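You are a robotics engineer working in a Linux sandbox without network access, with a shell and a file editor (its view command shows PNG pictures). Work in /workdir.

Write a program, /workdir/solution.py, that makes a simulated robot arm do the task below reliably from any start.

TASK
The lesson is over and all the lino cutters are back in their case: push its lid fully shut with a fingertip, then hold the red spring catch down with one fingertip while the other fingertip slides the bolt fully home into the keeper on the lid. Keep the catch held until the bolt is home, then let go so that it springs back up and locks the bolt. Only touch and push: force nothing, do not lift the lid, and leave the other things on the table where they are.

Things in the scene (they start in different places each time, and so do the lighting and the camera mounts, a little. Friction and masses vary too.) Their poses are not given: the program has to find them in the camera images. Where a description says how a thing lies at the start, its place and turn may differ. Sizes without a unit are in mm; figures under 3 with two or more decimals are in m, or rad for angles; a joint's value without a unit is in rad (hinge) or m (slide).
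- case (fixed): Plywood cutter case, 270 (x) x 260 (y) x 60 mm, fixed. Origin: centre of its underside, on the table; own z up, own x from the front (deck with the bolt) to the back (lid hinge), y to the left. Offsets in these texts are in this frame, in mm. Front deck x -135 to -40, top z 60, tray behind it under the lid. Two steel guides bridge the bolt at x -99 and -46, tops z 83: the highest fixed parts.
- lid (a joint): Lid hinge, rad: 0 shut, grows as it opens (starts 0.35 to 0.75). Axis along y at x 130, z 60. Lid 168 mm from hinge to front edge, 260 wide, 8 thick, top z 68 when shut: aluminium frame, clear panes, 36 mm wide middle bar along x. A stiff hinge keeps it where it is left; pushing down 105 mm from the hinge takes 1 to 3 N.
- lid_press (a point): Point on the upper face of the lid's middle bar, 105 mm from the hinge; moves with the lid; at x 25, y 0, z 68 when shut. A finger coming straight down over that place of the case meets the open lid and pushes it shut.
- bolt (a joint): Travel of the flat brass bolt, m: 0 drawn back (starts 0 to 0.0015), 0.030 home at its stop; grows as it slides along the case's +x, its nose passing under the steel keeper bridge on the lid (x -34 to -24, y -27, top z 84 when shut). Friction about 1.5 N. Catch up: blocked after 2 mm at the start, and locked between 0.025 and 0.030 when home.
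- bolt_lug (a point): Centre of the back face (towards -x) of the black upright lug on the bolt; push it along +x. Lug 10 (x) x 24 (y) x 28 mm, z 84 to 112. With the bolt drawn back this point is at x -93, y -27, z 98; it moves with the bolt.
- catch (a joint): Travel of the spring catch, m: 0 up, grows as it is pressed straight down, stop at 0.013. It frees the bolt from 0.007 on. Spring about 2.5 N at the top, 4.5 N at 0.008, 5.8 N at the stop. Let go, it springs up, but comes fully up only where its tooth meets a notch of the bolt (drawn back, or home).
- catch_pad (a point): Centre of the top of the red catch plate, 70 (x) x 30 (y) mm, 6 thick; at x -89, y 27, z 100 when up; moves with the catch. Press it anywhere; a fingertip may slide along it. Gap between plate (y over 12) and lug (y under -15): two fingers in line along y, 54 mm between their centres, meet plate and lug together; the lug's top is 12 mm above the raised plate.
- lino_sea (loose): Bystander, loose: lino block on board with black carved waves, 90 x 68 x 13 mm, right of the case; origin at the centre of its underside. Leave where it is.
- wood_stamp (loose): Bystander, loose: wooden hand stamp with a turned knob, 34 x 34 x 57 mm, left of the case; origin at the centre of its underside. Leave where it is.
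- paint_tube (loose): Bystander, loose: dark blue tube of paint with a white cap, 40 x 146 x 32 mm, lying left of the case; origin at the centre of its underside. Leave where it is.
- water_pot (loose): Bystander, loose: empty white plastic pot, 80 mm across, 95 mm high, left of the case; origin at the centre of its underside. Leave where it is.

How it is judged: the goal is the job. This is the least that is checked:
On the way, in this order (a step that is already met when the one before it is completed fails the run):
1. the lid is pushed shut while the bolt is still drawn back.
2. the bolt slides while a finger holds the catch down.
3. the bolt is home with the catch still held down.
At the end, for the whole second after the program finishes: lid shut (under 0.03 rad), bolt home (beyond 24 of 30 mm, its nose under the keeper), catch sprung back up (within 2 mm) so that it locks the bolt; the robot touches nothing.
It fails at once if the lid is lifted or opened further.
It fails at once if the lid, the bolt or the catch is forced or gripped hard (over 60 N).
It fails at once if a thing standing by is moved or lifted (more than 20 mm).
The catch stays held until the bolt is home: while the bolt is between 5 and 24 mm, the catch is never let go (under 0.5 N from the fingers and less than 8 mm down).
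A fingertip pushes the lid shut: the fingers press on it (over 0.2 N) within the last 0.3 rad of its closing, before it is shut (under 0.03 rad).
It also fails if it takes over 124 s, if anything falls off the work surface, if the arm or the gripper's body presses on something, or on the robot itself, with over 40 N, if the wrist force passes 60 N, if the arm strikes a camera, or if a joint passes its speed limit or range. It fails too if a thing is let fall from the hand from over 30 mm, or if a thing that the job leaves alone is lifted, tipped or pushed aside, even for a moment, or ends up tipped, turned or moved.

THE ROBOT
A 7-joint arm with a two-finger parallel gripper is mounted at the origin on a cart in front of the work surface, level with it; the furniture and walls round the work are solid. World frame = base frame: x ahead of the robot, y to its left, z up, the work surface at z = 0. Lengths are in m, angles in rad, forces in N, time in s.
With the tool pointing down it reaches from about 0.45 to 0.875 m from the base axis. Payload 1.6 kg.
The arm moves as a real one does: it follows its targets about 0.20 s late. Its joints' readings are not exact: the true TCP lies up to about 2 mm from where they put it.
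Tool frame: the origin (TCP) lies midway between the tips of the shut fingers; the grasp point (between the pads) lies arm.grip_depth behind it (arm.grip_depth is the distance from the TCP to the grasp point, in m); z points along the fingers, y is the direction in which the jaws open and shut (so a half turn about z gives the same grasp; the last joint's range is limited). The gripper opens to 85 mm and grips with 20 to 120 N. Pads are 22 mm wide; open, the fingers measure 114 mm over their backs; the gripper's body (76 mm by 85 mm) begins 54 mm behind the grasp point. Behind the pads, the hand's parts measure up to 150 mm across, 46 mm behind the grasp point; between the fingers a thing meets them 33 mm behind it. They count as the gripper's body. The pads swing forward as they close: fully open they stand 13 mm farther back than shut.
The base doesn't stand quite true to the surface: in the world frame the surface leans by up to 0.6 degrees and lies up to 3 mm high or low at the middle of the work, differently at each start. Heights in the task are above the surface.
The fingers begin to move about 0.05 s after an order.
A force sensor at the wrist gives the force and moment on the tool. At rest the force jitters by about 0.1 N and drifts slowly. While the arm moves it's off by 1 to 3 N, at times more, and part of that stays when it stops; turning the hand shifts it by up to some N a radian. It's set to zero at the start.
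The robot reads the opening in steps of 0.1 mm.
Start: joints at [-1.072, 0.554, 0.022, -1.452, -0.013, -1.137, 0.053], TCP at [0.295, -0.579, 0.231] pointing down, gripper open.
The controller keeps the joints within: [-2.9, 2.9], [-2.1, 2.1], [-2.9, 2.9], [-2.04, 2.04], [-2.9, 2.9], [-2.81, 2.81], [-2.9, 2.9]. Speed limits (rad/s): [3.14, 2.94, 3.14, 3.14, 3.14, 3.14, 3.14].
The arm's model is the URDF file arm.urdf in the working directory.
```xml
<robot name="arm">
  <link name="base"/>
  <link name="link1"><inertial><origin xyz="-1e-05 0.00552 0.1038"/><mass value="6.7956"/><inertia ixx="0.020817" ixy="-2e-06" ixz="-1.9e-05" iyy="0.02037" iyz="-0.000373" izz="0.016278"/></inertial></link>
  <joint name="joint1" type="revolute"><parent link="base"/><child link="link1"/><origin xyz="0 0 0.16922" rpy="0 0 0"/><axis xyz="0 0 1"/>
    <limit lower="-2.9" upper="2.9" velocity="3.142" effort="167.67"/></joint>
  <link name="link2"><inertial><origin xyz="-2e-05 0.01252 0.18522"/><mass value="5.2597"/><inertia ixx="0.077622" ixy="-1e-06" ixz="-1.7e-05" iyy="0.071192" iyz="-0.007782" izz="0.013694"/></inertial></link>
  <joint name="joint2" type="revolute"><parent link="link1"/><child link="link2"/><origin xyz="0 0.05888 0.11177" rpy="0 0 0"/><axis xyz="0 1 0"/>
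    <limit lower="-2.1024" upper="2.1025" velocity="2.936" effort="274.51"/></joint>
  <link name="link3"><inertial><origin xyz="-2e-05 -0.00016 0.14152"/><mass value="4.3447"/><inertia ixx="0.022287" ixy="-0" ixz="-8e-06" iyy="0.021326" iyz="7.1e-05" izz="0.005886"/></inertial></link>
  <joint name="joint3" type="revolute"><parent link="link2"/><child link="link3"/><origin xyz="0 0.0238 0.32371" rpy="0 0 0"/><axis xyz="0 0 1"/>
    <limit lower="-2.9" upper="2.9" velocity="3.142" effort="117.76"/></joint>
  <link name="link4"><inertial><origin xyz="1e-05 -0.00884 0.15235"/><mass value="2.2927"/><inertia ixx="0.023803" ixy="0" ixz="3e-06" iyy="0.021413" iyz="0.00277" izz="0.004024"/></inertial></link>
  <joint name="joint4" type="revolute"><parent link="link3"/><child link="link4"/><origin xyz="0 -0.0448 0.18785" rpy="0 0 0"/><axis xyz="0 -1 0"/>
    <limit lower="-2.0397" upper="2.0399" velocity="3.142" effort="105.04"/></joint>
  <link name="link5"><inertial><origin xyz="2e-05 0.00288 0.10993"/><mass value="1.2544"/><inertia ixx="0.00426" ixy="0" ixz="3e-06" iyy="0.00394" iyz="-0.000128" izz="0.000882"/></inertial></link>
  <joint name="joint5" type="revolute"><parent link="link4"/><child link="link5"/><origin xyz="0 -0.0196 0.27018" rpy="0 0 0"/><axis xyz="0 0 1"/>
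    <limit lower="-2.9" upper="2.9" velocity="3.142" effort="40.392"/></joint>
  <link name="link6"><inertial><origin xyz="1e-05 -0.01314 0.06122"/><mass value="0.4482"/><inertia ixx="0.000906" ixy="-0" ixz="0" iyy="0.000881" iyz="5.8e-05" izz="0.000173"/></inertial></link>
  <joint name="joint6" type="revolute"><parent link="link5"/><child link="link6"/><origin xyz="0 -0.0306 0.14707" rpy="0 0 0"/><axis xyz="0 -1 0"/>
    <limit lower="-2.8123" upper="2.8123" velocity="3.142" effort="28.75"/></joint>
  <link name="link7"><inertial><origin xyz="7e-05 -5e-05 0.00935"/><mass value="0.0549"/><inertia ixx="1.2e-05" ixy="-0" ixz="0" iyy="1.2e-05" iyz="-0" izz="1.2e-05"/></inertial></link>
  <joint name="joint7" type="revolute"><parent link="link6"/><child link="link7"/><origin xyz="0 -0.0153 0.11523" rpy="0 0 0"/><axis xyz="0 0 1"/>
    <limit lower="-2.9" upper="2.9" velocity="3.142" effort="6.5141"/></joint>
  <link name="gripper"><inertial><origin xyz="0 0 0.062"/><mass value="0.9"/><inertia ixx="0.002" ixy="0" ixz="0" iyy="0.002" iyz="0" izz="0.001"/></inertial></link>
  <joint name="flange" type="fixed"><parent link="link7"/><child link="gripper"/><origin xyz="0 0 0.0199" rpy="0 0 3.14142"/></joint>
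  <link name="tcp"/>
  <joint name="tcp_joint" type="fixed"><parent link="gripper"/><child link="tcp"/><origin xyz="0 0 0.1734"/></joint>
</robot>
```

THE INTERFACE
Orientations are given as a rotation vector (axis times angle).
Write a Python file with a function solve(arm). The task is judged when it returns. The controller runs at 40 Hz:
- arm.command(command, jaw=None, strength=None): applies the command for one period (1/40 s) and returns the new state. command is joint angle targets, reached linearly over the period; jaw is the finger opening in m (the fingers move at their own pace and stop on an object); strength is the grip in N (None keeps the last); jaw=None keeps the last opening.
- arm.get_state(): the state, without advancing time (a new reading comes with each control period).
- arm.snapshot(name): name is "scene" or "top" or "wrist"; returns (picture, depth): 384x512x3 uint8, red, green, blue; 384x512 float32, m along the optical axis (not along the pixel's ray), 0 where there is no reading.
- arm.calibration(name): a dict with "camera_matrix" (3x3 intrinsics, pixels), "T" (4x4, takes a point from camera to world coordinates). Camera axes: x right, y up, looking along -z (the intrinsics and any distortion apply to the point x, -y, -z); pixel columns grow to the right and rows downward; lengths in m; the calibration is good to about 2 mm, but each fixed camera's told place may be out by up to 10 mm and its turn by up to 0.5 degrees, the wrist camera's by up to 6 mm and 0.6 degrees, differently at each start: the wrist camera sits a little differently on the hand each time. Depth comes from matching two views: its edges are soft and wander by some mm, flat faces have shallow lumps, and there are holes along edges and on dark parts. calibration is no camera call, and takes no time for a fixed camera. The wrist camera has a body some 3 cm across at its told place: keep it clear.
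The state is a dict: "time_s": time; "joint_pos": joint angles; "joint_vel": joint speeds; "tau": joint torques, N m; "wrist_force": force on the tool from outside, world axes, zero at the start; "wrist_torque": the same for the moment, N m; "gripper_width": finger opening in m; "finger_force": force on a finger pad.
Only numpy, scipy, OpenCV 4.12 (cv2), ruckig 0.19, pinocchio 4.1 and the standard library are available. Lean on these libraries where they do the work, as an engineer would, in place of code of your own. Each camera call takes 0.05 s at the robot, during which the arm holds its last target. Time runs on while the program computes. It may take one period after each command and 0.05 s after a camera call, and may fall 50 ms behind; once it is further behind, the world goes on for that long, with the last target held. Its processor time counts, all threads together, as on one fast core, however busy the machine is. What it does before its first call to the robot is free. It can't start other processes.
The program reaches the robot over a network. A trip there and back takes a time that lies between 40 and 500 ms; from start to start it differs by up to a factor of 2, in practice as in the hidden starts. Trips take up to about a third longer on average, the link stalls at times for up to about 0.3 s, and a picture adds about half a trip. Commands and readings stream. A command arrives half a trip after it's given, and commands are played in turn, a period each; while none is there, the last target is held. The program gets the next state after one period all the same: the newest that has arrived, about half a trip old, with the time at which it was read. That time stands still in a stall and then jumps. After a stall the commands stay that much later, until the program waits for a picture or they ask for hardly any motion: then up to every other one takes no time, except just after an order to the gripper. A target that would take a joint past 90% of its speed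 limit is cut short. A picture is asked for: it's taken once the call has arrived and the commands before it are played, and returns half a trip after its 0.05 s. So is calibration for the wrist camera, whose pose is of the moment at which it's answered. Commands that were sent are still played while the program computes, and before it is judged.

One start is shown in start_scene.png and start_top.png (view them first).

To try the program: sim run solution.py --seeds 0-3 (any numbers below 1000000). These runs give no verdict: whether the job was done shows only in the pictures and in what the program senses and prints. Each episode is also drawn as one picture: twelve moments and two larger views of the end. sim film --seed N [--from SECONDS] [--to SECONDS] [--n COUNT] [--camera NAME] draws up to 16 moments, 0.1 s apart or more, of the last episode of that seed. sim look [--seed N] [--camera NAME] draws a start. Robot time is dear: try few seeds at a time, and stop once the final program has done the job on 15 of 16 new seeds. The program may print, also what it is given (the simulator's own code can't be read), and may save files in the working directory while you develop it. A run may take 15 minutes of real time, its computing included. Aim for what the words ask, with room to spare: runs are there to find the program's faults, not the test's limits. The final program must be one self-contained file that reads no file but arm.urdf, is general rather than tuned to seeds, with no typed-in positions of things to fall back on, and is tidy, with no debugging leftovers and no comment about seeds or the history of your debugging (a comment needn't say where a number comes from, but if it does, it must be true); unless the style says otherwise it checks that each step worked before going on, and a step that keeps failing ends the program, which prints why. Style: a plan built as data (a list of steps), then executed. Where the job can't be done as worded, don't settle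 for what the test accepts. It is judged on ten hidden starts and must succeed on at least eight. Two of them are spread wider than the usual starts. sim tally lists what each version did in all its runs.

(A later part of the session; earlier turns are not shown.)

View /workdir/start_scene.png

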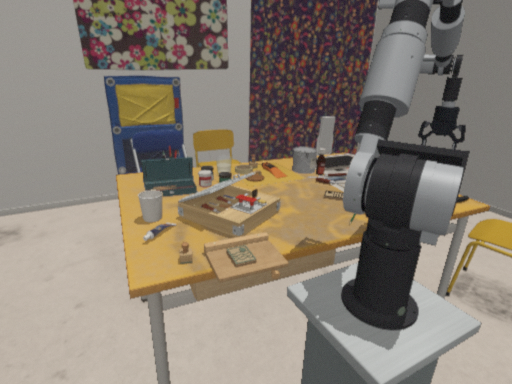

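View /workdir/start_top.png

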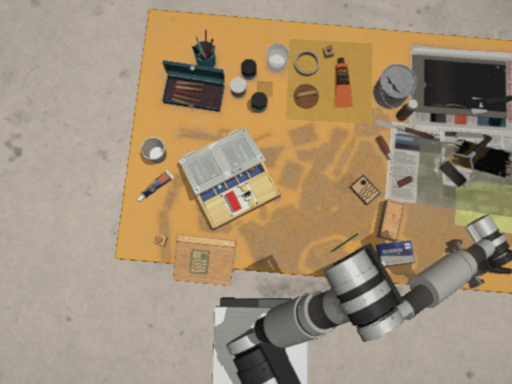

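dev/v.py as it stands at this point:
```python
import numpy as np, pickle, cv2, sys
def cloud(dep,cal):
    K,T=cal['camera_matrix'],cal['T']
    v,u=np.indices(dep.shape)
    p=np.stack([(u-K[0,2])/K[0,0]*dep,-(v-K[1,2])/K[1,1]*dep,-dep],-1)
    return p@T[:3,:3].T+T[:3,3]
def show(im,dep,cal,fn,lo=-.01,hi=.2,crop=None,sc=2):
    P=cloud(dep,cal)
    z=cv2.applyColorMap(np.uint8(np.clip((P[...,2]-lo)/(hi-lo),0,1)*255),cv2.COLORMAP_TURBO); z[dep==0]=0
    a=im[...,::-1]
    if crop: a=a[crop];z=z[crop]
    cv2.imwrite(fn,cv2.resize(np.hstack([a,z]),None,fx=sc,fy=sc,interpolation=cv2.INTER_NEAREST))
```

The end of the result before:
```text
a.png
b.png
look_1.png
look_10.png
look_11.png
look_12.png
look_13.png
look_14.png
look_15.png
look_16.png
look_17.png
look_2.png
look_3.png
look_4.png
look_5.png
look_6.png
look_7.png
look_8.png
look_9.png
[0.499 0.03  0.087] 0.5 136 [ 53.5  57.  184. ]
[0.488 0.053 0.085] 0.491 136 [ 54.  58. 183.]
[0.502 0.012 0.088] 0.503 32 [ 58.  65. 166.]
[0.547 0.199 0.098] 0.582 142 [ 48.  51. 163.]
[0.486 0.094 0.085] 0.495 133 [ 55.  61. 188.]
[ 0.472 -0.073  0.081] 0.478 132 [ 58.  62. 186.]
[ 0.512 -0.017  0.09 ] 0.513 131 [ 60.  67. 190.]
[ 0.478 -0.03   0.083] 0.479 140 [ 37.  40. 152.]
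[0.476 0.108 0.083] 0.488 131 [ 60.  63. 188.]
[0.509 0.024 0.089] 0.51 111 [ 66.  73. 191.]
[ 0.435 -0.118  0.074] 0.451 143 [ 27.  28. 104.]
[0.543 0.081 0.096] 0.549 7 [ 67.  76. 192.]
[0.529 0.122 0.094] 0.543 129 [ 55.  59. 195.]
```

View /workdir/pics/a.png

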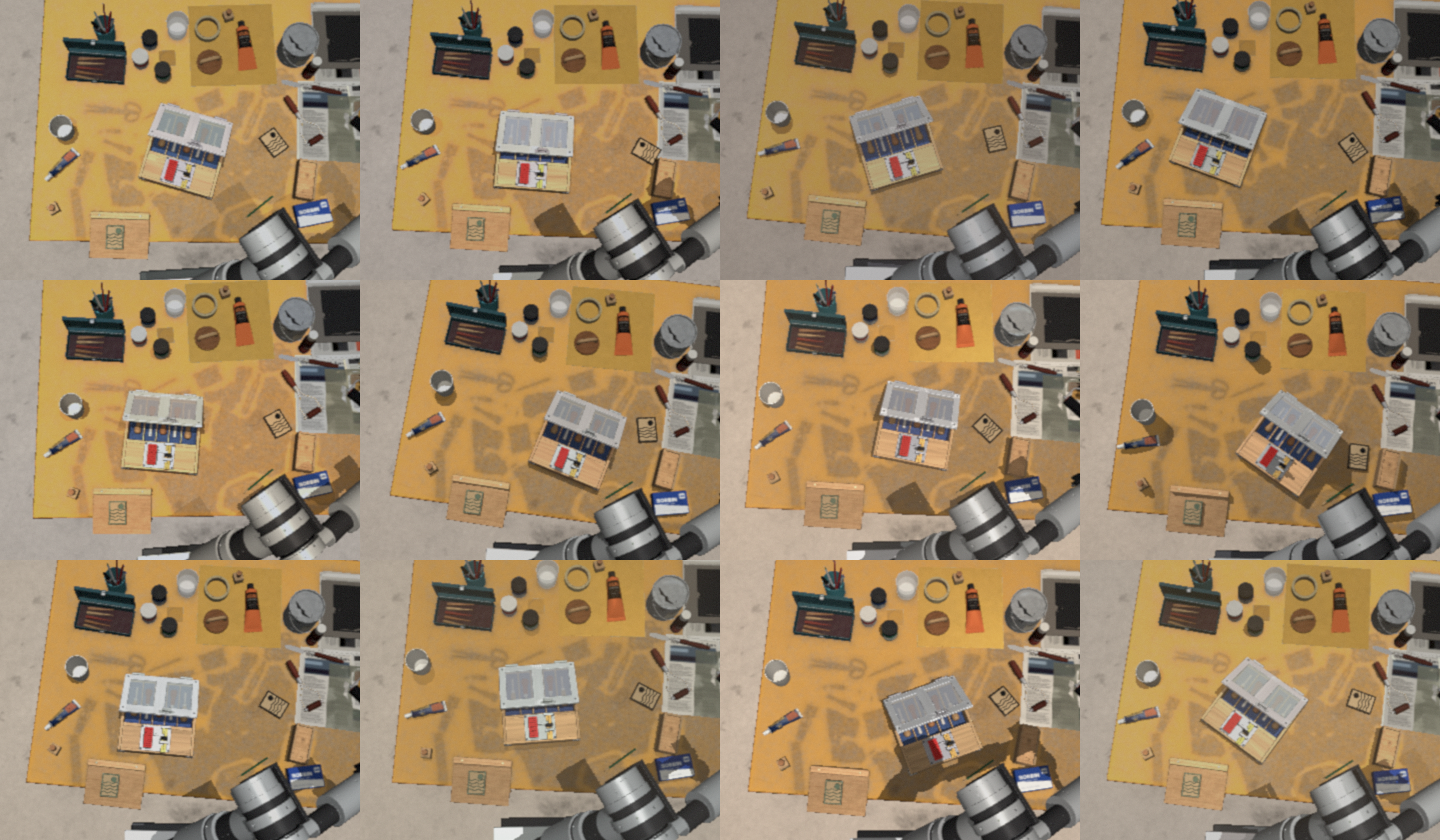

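```bash
cd /workdir/dev; cat > reach.py <<'E'
import numpy as np, pinocchio as pin
from scipy.optimize import minimize
m=pin.buildModelFromUrdf('../arm.urdf');da=m.createData();f=m.getFrameId('tcp')
def fk(q): pin.framesForwardKinematics(m,da,q); return da.oMf[f].homogeneous.copy()
for z in (.065,.09,.2,.3):
  for tilt in (0,5,10,15):
   out=[]
   for q3 in (0,.4,-.4,.8,-.8):
    t=np.radians(tilt)
    c=lambda q:np.r_[fk(q)[1,3],fk(q)[2,3]-z,fk(q)[0,2]+np.sin(t),fk(q)[1,2],q[2]-q3,q[6]]
    r=minimize(lambda q:fk(q)[0,3],[0,.5,q3,-1.8,0,-.8,0],constraints={'type':'eq','fun':c},bounds=[(-2,2)]*7)
    out.append(round(r.fun,3))
   print(z,tilt,out,r.x.round(2))
E
python reach.py
```

```text
0.065 0 [np.float64(0.5), np.float64(0.539), np.float64(0.46), np.float64(0.572), np.float64(0.425)] [ 0.62  0.77 -0.8  -2.    0.83 -0.74  0.  ]
0.065 5 [np.float64(0.473), np.float64(0.511), np.float64(0.435), np.float64(0.543), np.float64(0.401)] [ 0.62  0.77 -0.8  -2.    0.76 -0.8   0.  ]
0.065 10 [np.float64(0.447), np.float64(0.483), np.float64(0.41), np.float64(0.515), np.float64(0.377)] [ 0.62  0.79 -0.8  -2.    0.71 -0.87  0.  ]
0.065 15 [np.float64(0.422), np.float64(0.457), np.float64(0.385), np.float64(0.488), np.float64(0.353)] [ 0.62  0.81 -0.8  -2.    0.67 -0.94  0.  ]
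0.09 0 [np.float64(0.495), np.float64(0.533), np.float64(0.456), np.float64(0.565), np.float64(0.422)] [ 0.63  0.7  -0.8  -2.    0.74 -0.76  0.  ]
0.09 5 [np.float64(0.468), np.float64(0.504), np.float64(0.431), np.float64(0.536), np.float64(0.398)] [ 0.63  0.71 -0.8  -2.    0.68 -0.83  0.  ]
0.09 10 [np.float64(0.442), np.float64(0.477), np.float64(0.406), np.float64(0.509), np.float64(0.374)] [ 0.63  0.72 -0.8  -2.    0.64 -0.89  0.  ]
0.09 15 [np.float64(0.417), np.float64(0.451), np.float64(0.382), np.float64(0.482), np.float64(0.35)] [ 0.63  0.74 -0.8  -2.    0.6  -0.96  0.  ]
0.2 0 [np.float64(0.455), np.float64(0.489), np.float64(0.422), np.float64(0.519), np.float64(0.391)] [ 0.72  0.4  -0.8  -2.    0.36 -0.89  0.  ]
0.2 5 [np.float64(0.429), np.float64(0.461), np.float64(0.396), np.float64(0.491), np.float64(0.366)] [ 0.72  0.4  -0.8  -2.    0.34 -0.97  0.  ]
0.2 10 [np.float64(0.403), np.float64(0.436), np.float64(0.371), np.float64(0.465), np.float64(0.342)] [ 0.72  0.42 -0.8  -2.    0.33 -1.05  0.  ]
0.2 15 [np.float64(0.38), np.float64(0.411), np.float64(0.348), np.float64(0.44), np.float64(0.32)] [ 0.71  0.44 -0.8  -2.    0.32 -1.12  0.  ]
0.3 0 [np.float64(0.389), np.float64(0.422), np.float64(0.358), np.float64(0.451), np.float64(0.333)] [ 0.93  0.05 -0.8  -2.    0.04 -1.11  0.  ]
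0.3 5 [np.float64(0.363), np.float64(0.396), np.float64(0.332), np.float64(0.424), np.float64(0.306)] [ 0.92  0.05 -0.8  -2.    0.05 -1.19  0.  ]
0.3 10 [np.float64(0.339), np.float64(0.371), np.float64(0.307), np.float64(0.4), np.float64(0.282)] [ 0.91  0.06 -0.8  -2.    0.07 -1.27  0.  ]
0.3 15 [np.float64(0.317), np.float64(0.349), np.float64(0.286), np.float64(0.377), np.float64(0.26)] [ 0.89  0.09 -0.8  -2.    0.09 -1.34  0.  ]
```

```bash
cd /workdir; cat > dev/explore.py <<'E'
import numpy as np, pickle, os, cv2, pinocchio as pin, ruckig
from scipy.spatial.transform import Rotation
DT=.025
m=pin.buildModelFromUrdf('arm.urdf');da=m.createData();f=m.getFrameId('tcp')
FREE=[0,1,3,4,5,6]
def fk(q): pin.framesForwardKinematics(m,da,q); return da.oMf[f].copy()
def down(y): return Rotation.from_euler('xz',[np.pi,y]).as_matrix()
def ik(p,y,q):
    q=q.copy();G=pin.SE3(down(y),np.array(p,float))
    for _ in range(100):
        e=pin.log6(fk(q).actInv(G)).vector
        if np.abs(e).max()<1e-6: return q
        J=pin.computeFrameJacobian(m,da,q,f)[:,FREE]
        d=np.linalg.solve(J.T@J+1e-6*np.eye(6),J.T@e); q[FREE]+=d*min(1,.3/np.abs(d).max())
    raise RuntimeError('ik')
def prof(a,b,v,acc):
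    n=len(a);i=ruckig.InputParameter(n);i.current_position=list(a);i.target_position=list(b)
    i.max_velocity=[v]*n;i.max_acceleration=[acc]*n;i.max_jerk=[acc*5]*n;i.synchronization=ruckig.Synchronization.Phase
    t=ruckig.Trajectory(n);ruckig.Ruckig(n).calculate(i,t)
    return [np.array(t.at_time(min(x,t.duration))[0]) for x in np.arange(DT,t.duration+DT,DT)]
def cloud(dep,cal):
    K,T=cal['camera_matrix'],cal['T']
    v,u=np.indices(dep.shape)
    p=np.stack([(u-K[0,2])/K[0,0]*dep,-(v-K[1,2])/K[1,1]*dep,-dep],-1)
    return p@T[:3,:3].T+T[:3,3]
def catch(im,dep,cal):
    P=cloud(dep,cal);g=im.astype(float)
    k=(g[...,0]>1.9*g[...,1])&(g[...,0]>1.9*g[...,2])&(g[...,0]>50)&(P[...,2]>.07)&(P[...,2]<.125)&(dep>0)&(abs(P[...,1])<.3)&(P[...,0]<.7)
    n,l,st,c=cv2.connectedComponentsWithStats(k.astype('u1'));k=l==1+st[1:,4].argmax()
    z=np.median(P[k][:,2]);o=cal['T'][:3,3];p=o+(P[k]-o)*((z-o[2])/(P[k][:,2:]-o[2]))
    w,V=np.linalg.eigh(np.cov(p[:,:2].T));a=V[:,1]*np.sign(V[0,1])
    return p.mean(0),np.arctan2(a[1],a[0]),np.sqrt(12*w)
def solve(arm):
    D={'log':[],'pics':[]};S={}
    S['q']=arm.get_state()['joint_pos'].copy();S['tag']=''
    def cmd(q,jaw=None):
        s=arm.command(q,jaw=jaw);S['q']=q;D['log'].append((S['tag'],q.copy(),s));return s
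    def hold(n,jaw=None):
        for _ in range(n): cmd(S['q'],jaw)
    def joint(q):
        for x in prof(S['q'],q,.9,1.5): cmd(x)
    def line(p,y,v,a=.4):
        for x in prof(fk(S['q']).translation,p,v,a): cmd(ik(x,y,S['q']))
    def pic(n):
        r=(*arm.snapshot(n),arm.calibration(n));hold(1);D['pics'].append((n,r,arm.get_state()));c=catch(*r);print(n,c,arm.get_state()['time_s']);return c
    try:
        c,y,_=pic('top')
        def W(x,yy,z): return np.array([c[0]+np.cos(y)*(x+.089)-np.sin(y)*(yy-.027),c[1]+np.sin(y)*(x+.089)+np.cos(y)*(yy-.027),z])
        q0=np.array([.8,.4,-1,-1.8,.4,-.9,0])
        line(fk(S['q']).translation+[0,0,.1],np.arctan2(fk(S['q']).rotation[1,0],fk(S['q']).rotation[0,0]),.2)
        hold(1,.044)
        for dy in (-1.2,1.2,0):
            q=ik(W(-.11,0,.23),y+dy,q0);print(q);joint(q);hold(30);r=pic('wrist')
        c,y,_=r;dz=c[2]-.1
        hold(30,0.);pic('wrist')
        def arc(a): return W(.13-.105*np.cos(a)+.008*np.sin(a)+.011*(a>0)*min(1,a*5),0,.06+dz+.105*np.sin(a)+.008*np.cos(a))
        line(arc(.9)*[1,1,0]+[0,0,.23],y,.15);line(arc(.9),y,.1);S['tag']='lid'
        for a in prof([.9],[.08],.3,1): cmd(ik(arc(a[0]),y,S['q']))
        hold(40);S['tag']='lidstep'
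        p=fk(S['q']).translation.copy()
        for i in range(24):
            p[2]-=.001 if i<4 else .0005;line(p,y,.01);hold(28);s=arm.get_state()
            print(round(p[2]-dz,4),((fk(s['joint_pos']).translation-p)*1e3).round(2),s['wrist_force'].round(1))
            if s['wrist_force'][2]>14:break
        S['tag']='up';line(p+[0,0,.1],y,.1);hold(1,.044);line(W(-.113,0,.16),y,.1);hold(30);pic('wrist')
        p=W(-.113,0,.1+dz+.003);line(p,y,.05);hold(30);S['tag']='catch';f0=arm.get_state()['wrist_force']
        for i in range(26):
            p[2]-=.001;line(p,y,.01);hold(28);s=arm.get_state()
            print(round(p[2]-dz,4),((fk(s['joint_pos']).translation-p)*1e3).round(2),(s['wrist_force']-f0).round(1),s['wrist_torque'].round(2),s['gripper_width'])
            if s['wrist_force'][2]-f0[2]>9:break
        p[2]+=.0025;line(p,y,.01);hold(20);S['tag']='slide';u=np.array([np.cos(y),np.sin(y),0])
        p=p+u*.030;line(p,y,.01);hold(20)
        for i in range(18):
            p+=u*.001;line(p,y,.01);hold(28);s=arm.get_state()
            print(31+i,((fk(s['joint_pos']).translation-p)*1e3).round(2),((s['wrist_force']-f0)@down(y)).round(1),s['wrist_torque'].round(2))
            if -(s['wrist_force']-f0)@u>13:break
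        S['tag']='off';p-=u*.003;line(p,y,.01);line(p+[0,0,.04],y,.03);line(W(-.11,0,.2),y,.1);hold(30);pic('wrist')
    finally:
        pickle.dump(D,open(f'data/e{len(os.listdir("data"))}.pkl','wb'))
E
sim run dev/explore.py --seeds 14; ls data pics
```

```text
seed 14: ran (96.56 s, 0.38 s of it while the program computed)
  peaks (forces smoothed over 0.04 s; joint_speed as a share of its limit): {'wrist_N': 18.01, 'joint_speed': 0.29}
  printed:
    top (array([ 0.43106442, -0.11688411,  0.10312007]), np.float64(0.33509268173827494), array([0.02697264, 0.06710434])) 0.3667
    [ 0.42696265  0.57491579 -1.         -1.8073839   0.54958495 -1.06749623
      0.08706995]
    wrist (array([ 0.43233633, -0.12832589,  0.10333067]), np.float64(0.33949258925482295), array([0.02922651, 0.06805334])) 5.6667
    [ 0.42696265  0.57491579 -1.         -1.8073839   0.54958495 -1.06749623
     -2.31293005]
    wrist (array([ 0.43539891, -0.13003122,  0.10327425]), np.float64(0.3568579719898857), array([0.02906812, 0.06778433])) 10.775
    [ 0.42696265  0.57491579 -1.         -1.8073839   0.54958495 -1.06749623
     -1.11293005]
    wrist (array([ 0.4337608 , -0.130005  ,  0.10343984]), np.float64(0.3575292614141879), array([0.02858499, 0.0687856 ])) 14.4583
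    wrist (array([ 0.43385376, -0.12997315,  0.10327071]), np.float64(0.3601134854040303), array([0.02854963, 0.06847082])) 16.0083
    0.0754 [-0.15  0.07 -0.02] [0.2 0.4 1.1]
    0.0744 [-0.15 -0.02 -0.04] [-1.   0.5  1.3]
    0.0734 [ 0.07 -0.15  0.05] [-1.   0.3  1.2]
    0.0724 [-0.04 -0.11 -0.  ] [-1.1 -0.5  1.4]
    0.0719 [ 0.07 -0.03  0.06] [-1.2 -0.8  1.3]
    0.0714 [-0.02 -0.03  0.01] [-0.7 -0.9  1.3]
    0.0709 [0.03 0.05 0.02] [-0.5 -0.8  1.2]
    0.0704 [-0.04  0.04  0.01] [-0.6 -1.1  1.5]
    0.0699 [-0.01  0.03 -0.  ] [-0.7 -0.4  1.4]
    0.0694 [-0.02  0.02 -0.02] [-0.9 -0.6  1.3]
    0.0689 [-0.04 -0.03 -0.02] [-0.8  0.3  1. ]
    0.0684 [-0.05 -0.05 -0.01] [-1.   0.2  1.2]
    0.0679 [ 0.03 -0.06 -0.  ] [-0.9 -0.2  1.2]
    0.0674 [ 0.03 -0.04  0.03] [-0.9 -0.6  1.1]
    0.0669 [0.06 0.03 0.02] [-0.2 -0.6  1.4]
    0.0664 [ 0.02 -0.02 -0.01] [-0.4 -0.2  1.1]
    0.0659 [-0.02 -0.02  0.02] [-0.6 -0.9  1.3]
    0.0654 [-0.06 -0.03  0.1 ] [-1.  -1.   3.7]
    0.0649 [-0.03 -0.05  0.53] [-2.5 -0.  10.2]
    0.0644 [-0.04 -0.08  0.94] [-3.8  0.2 16.3]
    wrist (array([ 0.43472227, -0.13021497,  0.10340218]), np.float64(0.3486241449402877), array([0.02844106, 0.06887984])) 46.825
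    0.102 [-0.02 -0.03  0.02] [-0.1 -0.1 -0.4] [-0.  0.  0.] 0.044000000000000004
    0.101 [-0.01 -0.06  0.02] [-0.1 -0.2 -0.4] [-0. -0. -0.] 0.044000000000000004
    0.1 [-0.02 -0.08  0.02] [-0.1  0.  -0.5] [-0.   -0.   -0.01] 0.044000000000000004
    0.099 [-0.03 -0.05  0.03] [-0.4 -0.1 -0.4] [-0.01 -0.   -0.01] 0.044000000000000004
    0.098 [-0.    0.08 -0.08] [-0.3 -0.1 -0.6] [-0.   -0.01 -0.  ] 0.044000000000000004
    0.097 [ 0.02  0.11 -0.07] [-0.2 -0.1 -0.6] [-0. -0.  0.] 0.044000000000000004
    0.096 [-0.01  0.08 -0.09] [-0.4 -0.2 -0.5] [ 0.01 -0.    0.01] 0.044000000000000004
    0.095 [-0.04 -0.1   0.04] [-0.3 -0.1 -0.3] [-0. -0.  0.] 0.044000000000000004
    0.094 [ 0.02 -0.07  0.09] [-0.2  0.4  1.9] [ 0.1   0.04 -0.  ] 0.044000000000000004
    0.093 [ 0.01 -0.07  0.05] [0.  0.4 2.3] [ 0.11 -0.02 -0.  ] 0.044000000000000004
    0.092 [-0.01 -0.06  0.04] [0.3 0.4 2.6] [ 0.12 -0.06 -0.01] 0.044000000000000004
    0.091 [ 0.02 -0.05  0.05] [0.4 0.1 2.5] [ 0.12 -0.1  -0.02] 0.044000000000000004
    0.09 [-0.   -0.06  0.05] [0.4 0.3 3.1] [ 0.14 -0.1  -0.01] 0.044000000000000004
    0.089 [-0.   -0.03  0.01] [ 0.4 -0.3  3.2] [ 0.04 -0.08 -0.01] 0.044000000000000004
    0.088 [-0.01 -0.    0.  ] [ 0.3 -0.7  3.5] [-0.04 -0.09 -0.  ] 0.044000000000000004
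    0.087 [-0.01 -0.04  0.02] [ 0.2 -1.   3.5] [-0.06 -0.08 -0.01] 0.044000000000000004
    0.086 [ 0.01 -0.    0.01] [ 0.4 -0.9  4. ] [-0.06 -0.08 -0.01] 0.044000000000000004
    0.085 [-0.01 -0.02  0.  ] [ 0.2 -1.2  4.1] [-0.06 -0.08 -0.  ] 0.044000000000000004
    0.084 [ 0.01 -0.02  0.02] [ 0.5 -1.2  4.6] [-0.08 -0.09 -0.01] 0.044000000000000004
    0.083 [ 0.01 -0.03  0.03] [ 0.3 -1.3  4.7] [-0.08 -0.09 -0.  ] 0.044000000000000004
    0.082 [-0.02  0.02  0.03] [ 0.5 -1.4  5. ] [-0.12 -0.09  0.  ] 0.044000000000000004
    0.081 [-0.04 -0.04  0.4 ] [-1.7 -0.4 14.4] [0.3  0.37 0.03] 0.044000000000000004
    31 [-3.69 -1.58 -0.87] [-7.5  0.2 -6.2] [-0.42  1.26  0.11]
    32 [-3.7  -1.61 -0.89] [-7.6  0.3 -6.4] [-0.42  1.25  0.11]
    33 [-3.72 -1.59 -0.89] [-7.4  0.3 -6.1] [-0.42  1.25  0.11]
    34 [-3.72 -1.62 -0.89] [-8.   0.3 -6.1] [-0.42  1.25  0.11]
    35 [-3.73 -1.62 -0.91] [-7.3  0.3 -6. ] [-0.41  1.24  0.11]
    36 [-3.72 -1.65 -0.89] [-7.6  0.2 -6.5] [-0.42  1.26  0.11]
    37 [-3.71 -1.66 -0.9 ] [-7.9  0.3 -6.6] [-0.43  1.25  0.11]
    38 [-3.71 -1.67 -0.9 ] [-7.8  0.4 -6.3] [-0.43  1.25  0.11]
    39 [-3.72 -1.67 -0.9 ] [-7.6  0.4 -6.2] [-0.43  1.25  0.11]
    40 [-3.71 -1.67 -0.92] [-7.6  0.5 -6.1] [-0.44  1.25  0.11]
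    41 [-3.75 -1.68 -0.9 ] [-7.3  0.3 -6.4] [-0.42  1.22  0.11]
    42 [-3.7  -1.68 -0.9 ] [-7.8  0.6 -6.3] [-0.44  1.25  0.1 ]
    43 [-3.71 -1.68 -0.91] [-7.6  0.4 -6.2] [-0.44  1.24  0.11]
    44 [-4.24 -1.9  -0.92] [-9.4  0.2 -7.8] [-0.57  1.52  0.05]
    45 [-5.12 -2.22 -0.91] [-12.2  -0.2  -9.7] [-0.66  1.92 -0.01]
    46 [-6.02 -2.56 -0.89] [-14.5  -0.1 -10.3] [-0.83  2.32 -0.07]
    wrist (array([ 0.43420514, -0.13023294,  0.10342508]), np.float64(0.3497059499854663), array([0.02830445, 0.06834281])) 94.975
seed 14 drawn, picture: /workdir/pics/film_2_14.png
1 run
data:
e1.pkl
g0.pkl

pics:
a.png
b.png
film_2_14.png
look_1.png
look_10.png
look_11.png
look_12.png
look_13.png
look_14.png
look_15.png
look_16.png
look_17.png
look_2.png
look_3.png
look_4.png
look_5.png
look_6.png
look_7.png
look_8.png
look_9.png
```

View /workdir/pics/film_2_14.png

```bash
cd /workdir; cat > dev/an.py <<'E'
import sys; sys.path.insert(0,'dev')
from explore import *
from v import show
np.set_printoptions(precision=2,suppress=True,linewidth=200)
D=pickle.load(open('data/e1.pkl','rb'))
L=D['log'];R=down(.357)@np.diag([1,-1,-1])
for tag,step,n in (('lid',8,30),('slide',8,30),('off',6,25)):
  print(tag)
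  for t,q,s in [l for l in L if l[0]==tag][::step][:n]:
    print(round(s['time_s'],2),fk(q).translation@R*1e3,(fk(s['joint_pos']).translation-fk(q).translation)@R*1e3,s['wrist_force']@R,(s['joint_pos']-q)*1e3)
ims=[]
for i,(n,r,s) in enumerate(D['pics']):
    if n=='wrist':
        print(np.round(np.linalg.inv(fk(s['joint_pos']).homogeneous)@r[2]['T'],4)[:3,3]*1e3)
        show(*r,f'pics/w{i}.png',lo=.04,hi=.13,sc=1);ims.append(cv2.imread(f'pics/w{i}.png'))
cv2.imwrite('pics/a.png',np.vstack([np.hstack(ims[i:i+2]) for i in (0,2,4)]))
E
python dev/an.py
```

View /workdir/pics/a.png

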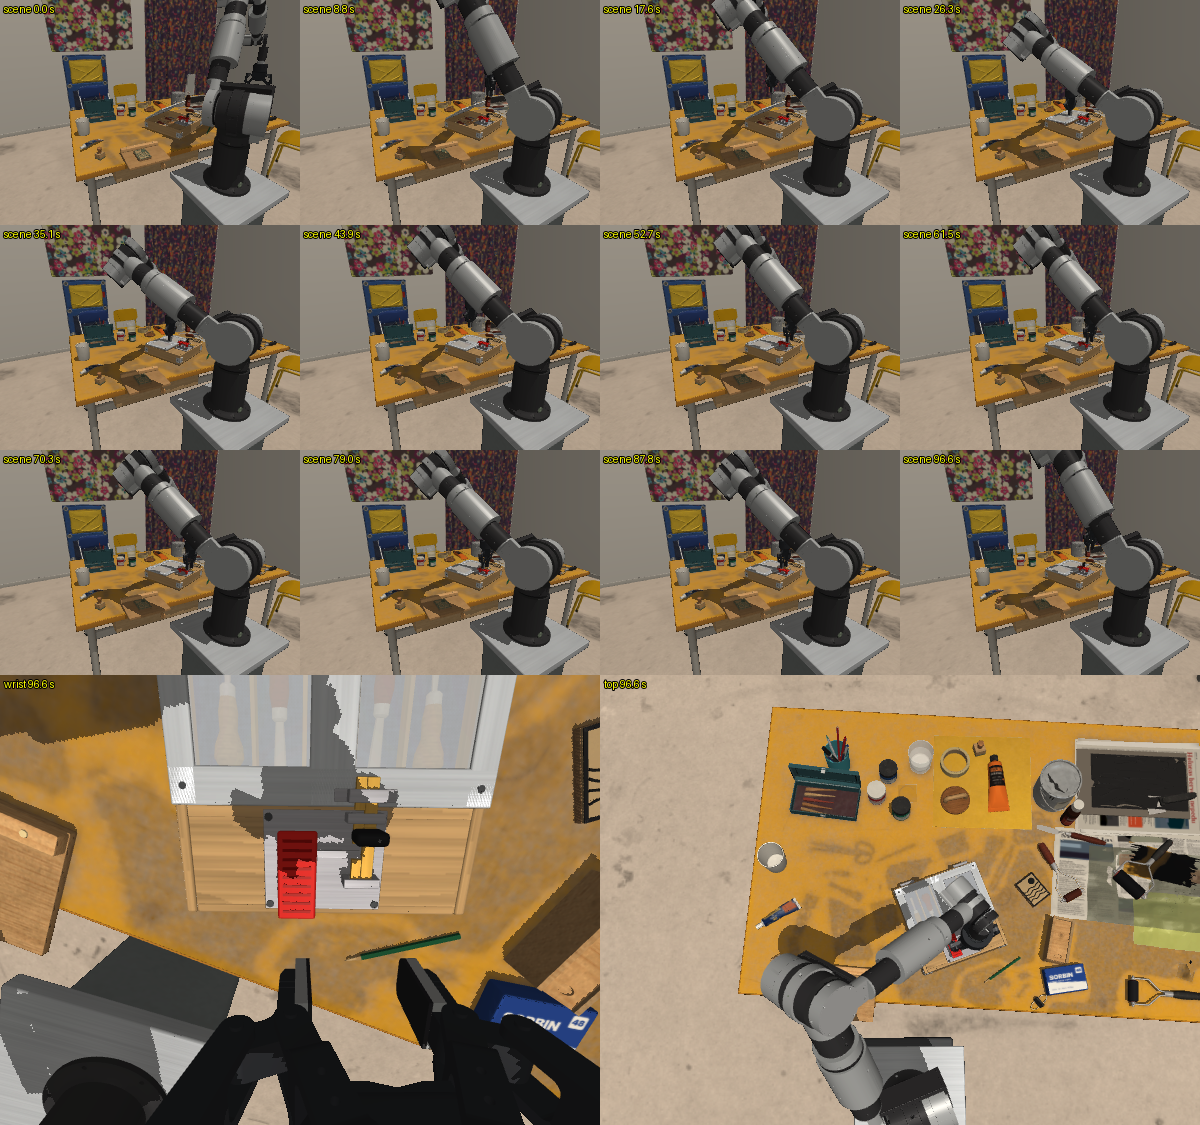

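```text
lid
19.08 [ 531.99 -300.3   150.66] [-0.27 -0.59 22.43] [-0.07 -0.23 -0.88] [ -0.71 -31.65  -0.25  17.4  -35.41 -26.34  24.95]
19.27 [ 531.17 -300.3   150.1 ] [ 0.39 -0.5   7.86] [ 0.33 -0.36 -0.3 ] [ -0.86 -10.06  -0.22   8.12 -12.98 -10.57  10.61]
19.47 [ 527.47 -300.3   147.42] [ 4.31 -0.34  4.41] [-0.14  0.11  0.17] [ -1.04  -1.09  -0.2   14.53  -5.85 -10.31  11.74]
19.67 [ 522.57 -300.31  143.49] [ 9.2  -0.11  7.56] [0.14 0.32 0.01] [ -0.94  -0.93  -0.22  27.48  -8.68 -18.07  21.22]
19.88 [ 517.9  -300.31  139.24] [11.22 -0.09  9.63] [ 0.56  0.16 -0.07] [ -0.82  -1.83  -0.24  33.84 -12.15 -22.75  27.21]
20.08 [ 513.48 -300.31  134.72] [10.94 -0.07 10.41] [0.49 0.31 0.07] [ -0.46  -3.56  -0.22  33.53 -14.39 -23.34  28.58]
20.27 [ 509.35 -300.31  129.94] [10.61 -0.07 11.27] [ 0.04  0.09 -0.17] [ -0.01  -5.65  -0.22  32.85 -16.66 -23.52  29.58]
20.48 [ 505.51 -300.32  124.93] [ 9.91 -0.09 11.88] [-0.19  0.22 -0.42] [  0.37  -7.76  -0.22  31.17 -18.66 -23.05  29.85]
20.68 [ 501.97 -300.32  119.69] [ 9.19 -0.07 12.44] [ 0.53 -0.11 -0.13] [  0.79  -9.88  -0.22  29.33 -20.62 -22.4   29.99]
20.86 [ 498.76 -300.32  114.25] [ 8.84  0.03 13.42] [ 0.15  0.11 -0.06] [  1.38 -12.34  -0.23  28.49 -23.24 -22.48  31.19]
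21.07 [ 495.88 -300.32  108.63] [ 8.06  0.09 14.04] [-0.35 -0.26  2.94] [  2.01 -14.69  -0.26  26.33 -25.42 -21.37  30.76]
21.24 [ 493.34 -300.32  102.85] [ 8.01  0.24 15.48] [-0.81 -0.54  2.46] [  2.79 -17.7   -0.28  26.21 -28.9  -21.83  32.98]
21.47 [ 491.15 -300.32   96.92] [ 6.81  0.44 15.22] [-0.42 -0.84  1.96] [  3.18 -19.04  -0.28  22.63 -29.33 -19.94  31.22]
21.68 [ 488.64 -300.32   90.87] [ 6.26  0.39 15.31] [-0.11  0.16  2.07] [  2.75 -20.08  -0.21  21.35 -30.04 -19.8   31.35]
21.86 [ 483.93 -300.33   84.79] [ 8.56  0.36 15.92] [-0.54  0.6   1.78] [  2.98 -19.4    0.05  26.86 -32.44 -22.59  37.27]
22.07 [ 480.91 -300.33   80.59] [ 9.45  0.23 13.88] [-0.42  0.73  1.65] [  2.91 -15.54   0.12  27.53 -28.85 -21.    36.27]
22.28 [ 480.37 -300.33   79.81] [6.63 0.01 8.1 ] [ 1.34 -0.04  1.12] [  2.    -8.95   0.46  17.46 -16.67 -11.4   22.05]
22.48 [ 480.37 -300.33   79.81] [2.24 0.06 2.76] [1.43 0.24 0.96] [ 0.62 -3.21  0.41  6.02 -6.18 -4.03  8.1 ]
22.68 [ 480.37 -300.33   79.81] [0.47 0.11 0.38] [1.42 0.01 0.92] [ 0.04 -0.55  0.45  1.2  -1.26 -0.77  1.69]
22.88 [ 480.37 -300.33   79.81] [0.22 0.12 0.03] [ 1.32 -0.09  1.01] [ 0.02 -0.24  0.42  0.26 -0.21 -0.    0.18]
23.07 [ 480.37 -300.33   79.81] [ 0.13  0.13 -0.08] [ 1.21 -0.08  0.96] [-0.01 -0.12  0.43  0.06 -0.06  0.1  -0.01]
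23.27 [ 480.37 -300.33   79.81] [ 0.1   0.15 -0.13] [ 1.3  -0.18  1.08] [-0.01 -0.03  0.44  0.03 -0.01  0.07 -0.  ]
slide
71.34 [ 337.   -300.41   86.94] [-0.14 -0.12 -1.13] [1.73 0.26 5.04] [-0.99  2.43  0.02 -0.77  4.1   0.76 -1.19]
71.55 [ 338.64 -300.4    86.94] [-1.81 -0.13 -1.04] [2.12 0.44 5.09] [-2.4   0.72  0.01 -3.78  3.83  2.32 -4.14]
71.72 [ 340.78 -300.4    86.94] [-3.96 -0.12 -1.01] [ 2.38 -0.02  5.35] [-4.2  -1.27  0.01 -7.73  3.79  4.36 -8.42]
71.94 [ 342.91 -300.4    86.94] [-6.06 -0.1  -0.95] [ 1.18 -0.06  4.93] [ -5.99  -3.11   0.   -11.28   3.27   5.88 -11.21]
72.15 [ 345.05 -300.4    86.94] [-8.02 -0.05 -0.68] [-4.31 -0.23  5.08] [ -7.62  -4.73  -0.04 -13.6    0.87   5.83 -12.33]
72.35 [ 347.18 -300.4    86.94] [-8.75 -0.01 -0.83] [-4.96 -0.06  5.33] [ -7.98  -4.61  -0.03 -14.38   0.08   5.9  -12.48]
72.53 [ 349.32 -300.4    86.94] [-8.96 -0.02 -0.81] [-5.06 -0.21  4.61] [ -8.08  -4.83  -0.05 -14.79   0.04   6.03 -12.81]
72.74 [ 351.45 -300.4    86.94] [-8.86 -0.03 -0.82] [-4.71 -0.18  5.02] [ -7.93  -4.75  -0.05 -14.67   0.09   5.92 -12.6 ]
72.92 [ 353.59 -300.4    86.94] [-9.06 -0.03 -0.83] [-5.24  0.07  4.91] [ -8.    -4.93  -0.04 -15.07   0.09   6.09 -12.94]
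73.12 [ 355.72 -300.4    86.94] [-9.16 -0.03 -0.83] [-5.21  0.17  5.21] [ -7.99  -4.99  -0.05 -15.27   0.08   6.13 -13.06]
73.32 [ 357.86 -300.39   86.94] [-9.54 -0.05 -0.86] [-6.7 -0.3  6.5] [ -8.12  -5.04  -0.06 -15.68  -0.49   6.19 -12.87]
73.54 [ 359.99 -300.39   86.94] [-9.33 -0.07 -0.86] [-6.39  0.05  6.19] [ -7.91  -4.82  -0.07 -15.27  -0.52   5.88 -12.27]
73.71 [ 362.13 -300.39   86.94] [-9.65 -0.09 -0.84] [-6.54 -0.16  6.64] [ -8.1   -5.2   -0.07 -15.94  -0.48   6.24 -12.96]
73.93 [ 364.26 -300.39   86.94] [-9.38 -0.11 -0.84] [-6.62 -0.22  6.41] [ -7.82  -4.95  -0.08 -15.47  -0.48   5.98 -12.38]
74.12 [ 366.4  -300.39   86.94] [-9.49 -0.15 -0.84] [-6.66 -0.31  6.78] [ -7.86  -5.02  -0.09 -15.68  -0.45   6.08 -12.52]
74.35 [ 366.99 -300.39   86.94] [-7.66 -0.16 -0.84] [-6.33 -0.13  7.11] [ -6.54  -3.41  -0.07 -12.21  -0.49   4.25  -8.94]
74.54 [ 366.99 -300.39   86.94] [-5.62 -0.16 -0.85] [-6.65 -0.19  6.46] [-5.1  -1.54 -0.05 -8.3  -0.48  2.21 -4.91]
74.73 [ 366.99 -300.39   86.94] [-4.13 -0.16 -0.88] [-6.58 -0.01  6.49] [-4.05 -0.11 -0.04 -5.44 -0.46  0.76 -2.11]
74.94 [ 367.7  -300.39   86.94] [-4.55 -0.2  -0.87] [-6.56 -0.25  6.34] [-4.35 -0.48 -0.08 -6.21 -0.46  1.19 -2.79]
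75.15 [ 367.99 -300.39   86.94] [-4.81 -0.19 -0.86] [-6.66 -0.19  6.4 ] [-4.52 -0.74 -0.06 -6.71 -0.5   1.41 -3.28]
75.34 [ 367.99 -300.39   86.94] [-4.69 -0.17 -0.86] [-7.   -0.12  6.54] [-4.49 -0.48 -0.08 -6.24 -0.78  0.88 -2.57]
75.54 [ 367.99 -300.39   86.94] [-4.1  -0.21 -0.87] [-6.74 -0.38  6.29] [-4.    0.09 -0.1  -5.14 -0.77  0.52 -1.6 ]
75.73 [ 367.99 -300.39   86.94] [-4.01 -0.2  -0.87] [-7.18 -0.27  6.4 ] [-3.94  0.16 -0.09 -4.98 -0.77  0.4  -1.42]
75.94 [ 368.96 -300.39   86.94] [-4.99 -0.21 -0.88] [-7.02 -0.22  6.48] [-4.6  -0.69 -0.1  -6.84 -0.8   1.37 -3.34]
76.14 [ 368.99 -300.39   86.94] [-5.04 -0.23 -0.88] [-7.31  0.02  6.54] [-4.66 -0.73 -0.09 -6.9  -0.81  1.42 -3.36]
76.35 [ 368.99 -300.39   86.94] [-4.49 -0.19 -0.89] [-6.88 -0.08  6.4 ] [-4.3  -0.22 -0.06 -5.85 -0.8   0.76 -2.18]
76.54 [ 368.99 -300.39   86.94] [-4.06 -0.2  -0.9 ] [-6.8  -0.25  6.56] [-3.99  0.15 -0.05 -5.07 -0.76  0.46 -1.53]
76.75 [ 369.04 -300.39   86.94] [-4.08 -0.19 -0.89] [-7.17 -0.35  6.5 ] [-3.96  0.14 -0.07 -5.1  -0.78  0.44 -1.53]
76.94 [ 369.99 -300.39   86.94] [-5.04 -0.19 -0.89] [-7.06 -0.4   6.71] [-4.61 -0.74 -0.08 -6.96 -0.79  1.41 -3.38]
77.13 [ 369.99 -300.39   86.94] [-5.05 -0.2  -0.91] [-7.15  0.05  6.54] [-4.64 -0.71 -0.05 -6.96 -0.78  1.42 -3.23]
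off
90.03 [ 382.99 -300.38   86.94] [-6.52 -0.3  -0.9 ] [-14.31   0.1   10.36] [-4.93  0.1  -0.92 -7.3  -3.78 -0.54 -0.6 ]
90.16 [ 381.88 -300.38   86.94] [-5.42 -0.3  -0.89] [-14.35   0.25  10.53] [-4.25  1.12 -0.95 -5.11 -3.79 -1.68  1.59]
90.28 [ 380.31 -300.38   86.94] [-3.83 -0.29 -0.88] [-14.32   0.21  10.42] [-3.29  2.57 -0.95 -1.96 -3.8  -3.29  4.63]
90.47 [ 379.99 -300.38   86.98] [-3.54 -0.29 -0.92] [-14.34   0.18  10.56] [-3.15  2.91 -0.94 -1.41 -3.67 -3.57  5.14]
90.58 [ 379.99 -300.38   89.3 ] [-3.5  -0.28 -3.23] [-14.19   0.07  10.75] [-3.83  7.9  -0.93 -2.3   2.84 -2.32 -0.25]
90.77 [ 379.99 -300.38   93.77] [-3.62 -0.32 -7.76] [-9.56  0.3  11.82] [ -5.18  17.43  -0.91  -4.59  15.52   0.89 -12.41]
90.88 [ 379.99 -300.38   98.27] [ -3.65  -0.32 -12.2 ] [-7.07  0.46  8.65] [ -6.58  26.64  -0.83  -6.95  28.24   4.17 -23.24]
91.05 [ 379.99 -300.38  102.77] [ -3.59  -0.26 -16.13] [-6.51 -1.03  0.67] [ -8.05  34.38  -0.65  -9.49  40.31   7.37 -32.01]
91.22 [ 379.99 -300.38  107.27] [ -3.61  -0.28 -16.99] [-5.84 -0.46  0.46] [ -8.19  35.36  -0.24 -10.86  42.47   9.78 -33.55]
91.38 [ 379.99 -300.38  111.77] [ -3.56  -0.18 -16.63] [-6.74 -1.14 -1.53] [ -7.74  34.08  -0.21 -11.51  41.5   10.76 -33.37]
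91.52 [ 379.99 -300.38  116.27] [ -3.45   0.11 -17.19] [-6.4  -1.06 -6.01] [ -7.82  34.7    0.15 -12.19  42.67  11.34 -33.46]
91.65 [ 379.99 -300.38  120.77] [ -3.44   0.81 -18.2 ] [-5.58 -0.31 -6.4 ] [ -7.89  35.96   0.98 -13.18  44.11  11.57 -34.6 ]
91.81 [ 379.99 -300.38  125.17] [ -3.3    0.95 -17.84] [-5.44  0.12 -5.91] [ -7.67  34.97   0.99 -13.26  43.04  11.53 -33.82]
91.96 [ 379.99 -300.38  126.93] [ -0.25  -0.11 -13.93] [-0.15 -0.03 -0.09] [ -5.76  28.06   0.99  -7.85  36.72  11.05 -28.15]
92.1 [ 379.81 -300.38  127.27] [ 0.36  0.22 -9.48] [ 0.26  0.36 -0.3 ] [ -3.42  19.02   1.01  -4.95  25.1    7.36 -19.23]
92.27 [ 377.17 -300.38  132.11] [ 3.12  0.36 -9.24] [-0.47 -0.18 -0.  ] [ -1.64  21.38   0.97   0.22  25.19   4.56 -14.97]
92.42 [ 370.39 -300.39  144.48] [ 10.04   0.4  -18.69] [-0.15  0.15 -0.28] [ -1.52  48.25   0.98   7.25  53.35   6.22 -26.02]
92.57 [ 362.2  -300.39  159.44] [ 17.81   0.35 -32.74] [-0.06  0.13 -0.5 ] [ -2.79  86.44   0.84  12.8   93.58  11.57 -45.4 ]
92.72 [ 353.99 -300.4   174.44] [ 24.55  -0.25 -44.31] [-0.06 -0.04 -0.64] [ -4.65 118.96   0.48  16.76 127.47  18.37 -63.54]
92.88 [ 346.09 -300.4   188.87] [ 26.78  -0.21 -48.35] [-0.18 -0.03 -0.27] [ -6.22 130.4    0.2   14.56 140.95  24.37 -73.07]
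93.03 [ 341.07 -300.4   198.04] [ 24.32  -0.13 -43.27] [0.34 0.32 0.52] [ -6.69 116.96  -0.12   9.88 128.87  25.84 -69.05]
93.17 [ 340.   -300.4   199.99] [ 17.76  -0.03 -31.28] [-0.02 -0.55 -0.66] [ -5.33  84.69  -0.18   5.68  94.15  20.66 -51.44]
93.28 [ 339.99 -300.4   200.  ] [ 11.47   0.01 -20.03] [ 0.46 -0.37 -0.21] [ -3.64  54.35  -0.17   3.04  60.67  14.06 -33.63]
93.47 [ 339.99 -300.4   200.  ] [ 3.88 -0.01 -5.83] [-0.09 -0.4   0.01] [ -1.16  15.86  -0.19   0.82  19.54   4.81 -11.13]
93.62 [ 339.99 -300.4   200.  ] [ 1.08 -0.03 -1.28] [ 0.04 -0.63  0.18] [-0.24  3.55 -0.22  0.23  5.23  1.31 -2.99]
[  84.8  -24.4 -144. ]
[  84.9  -24.4 -144. ]
[  84.8  -24.4 -144. ]
[  84.9  -24.4 -144. ]
[  84.9  -24.4 -144.1]
[  84.8  -24.4 -144. ]
```

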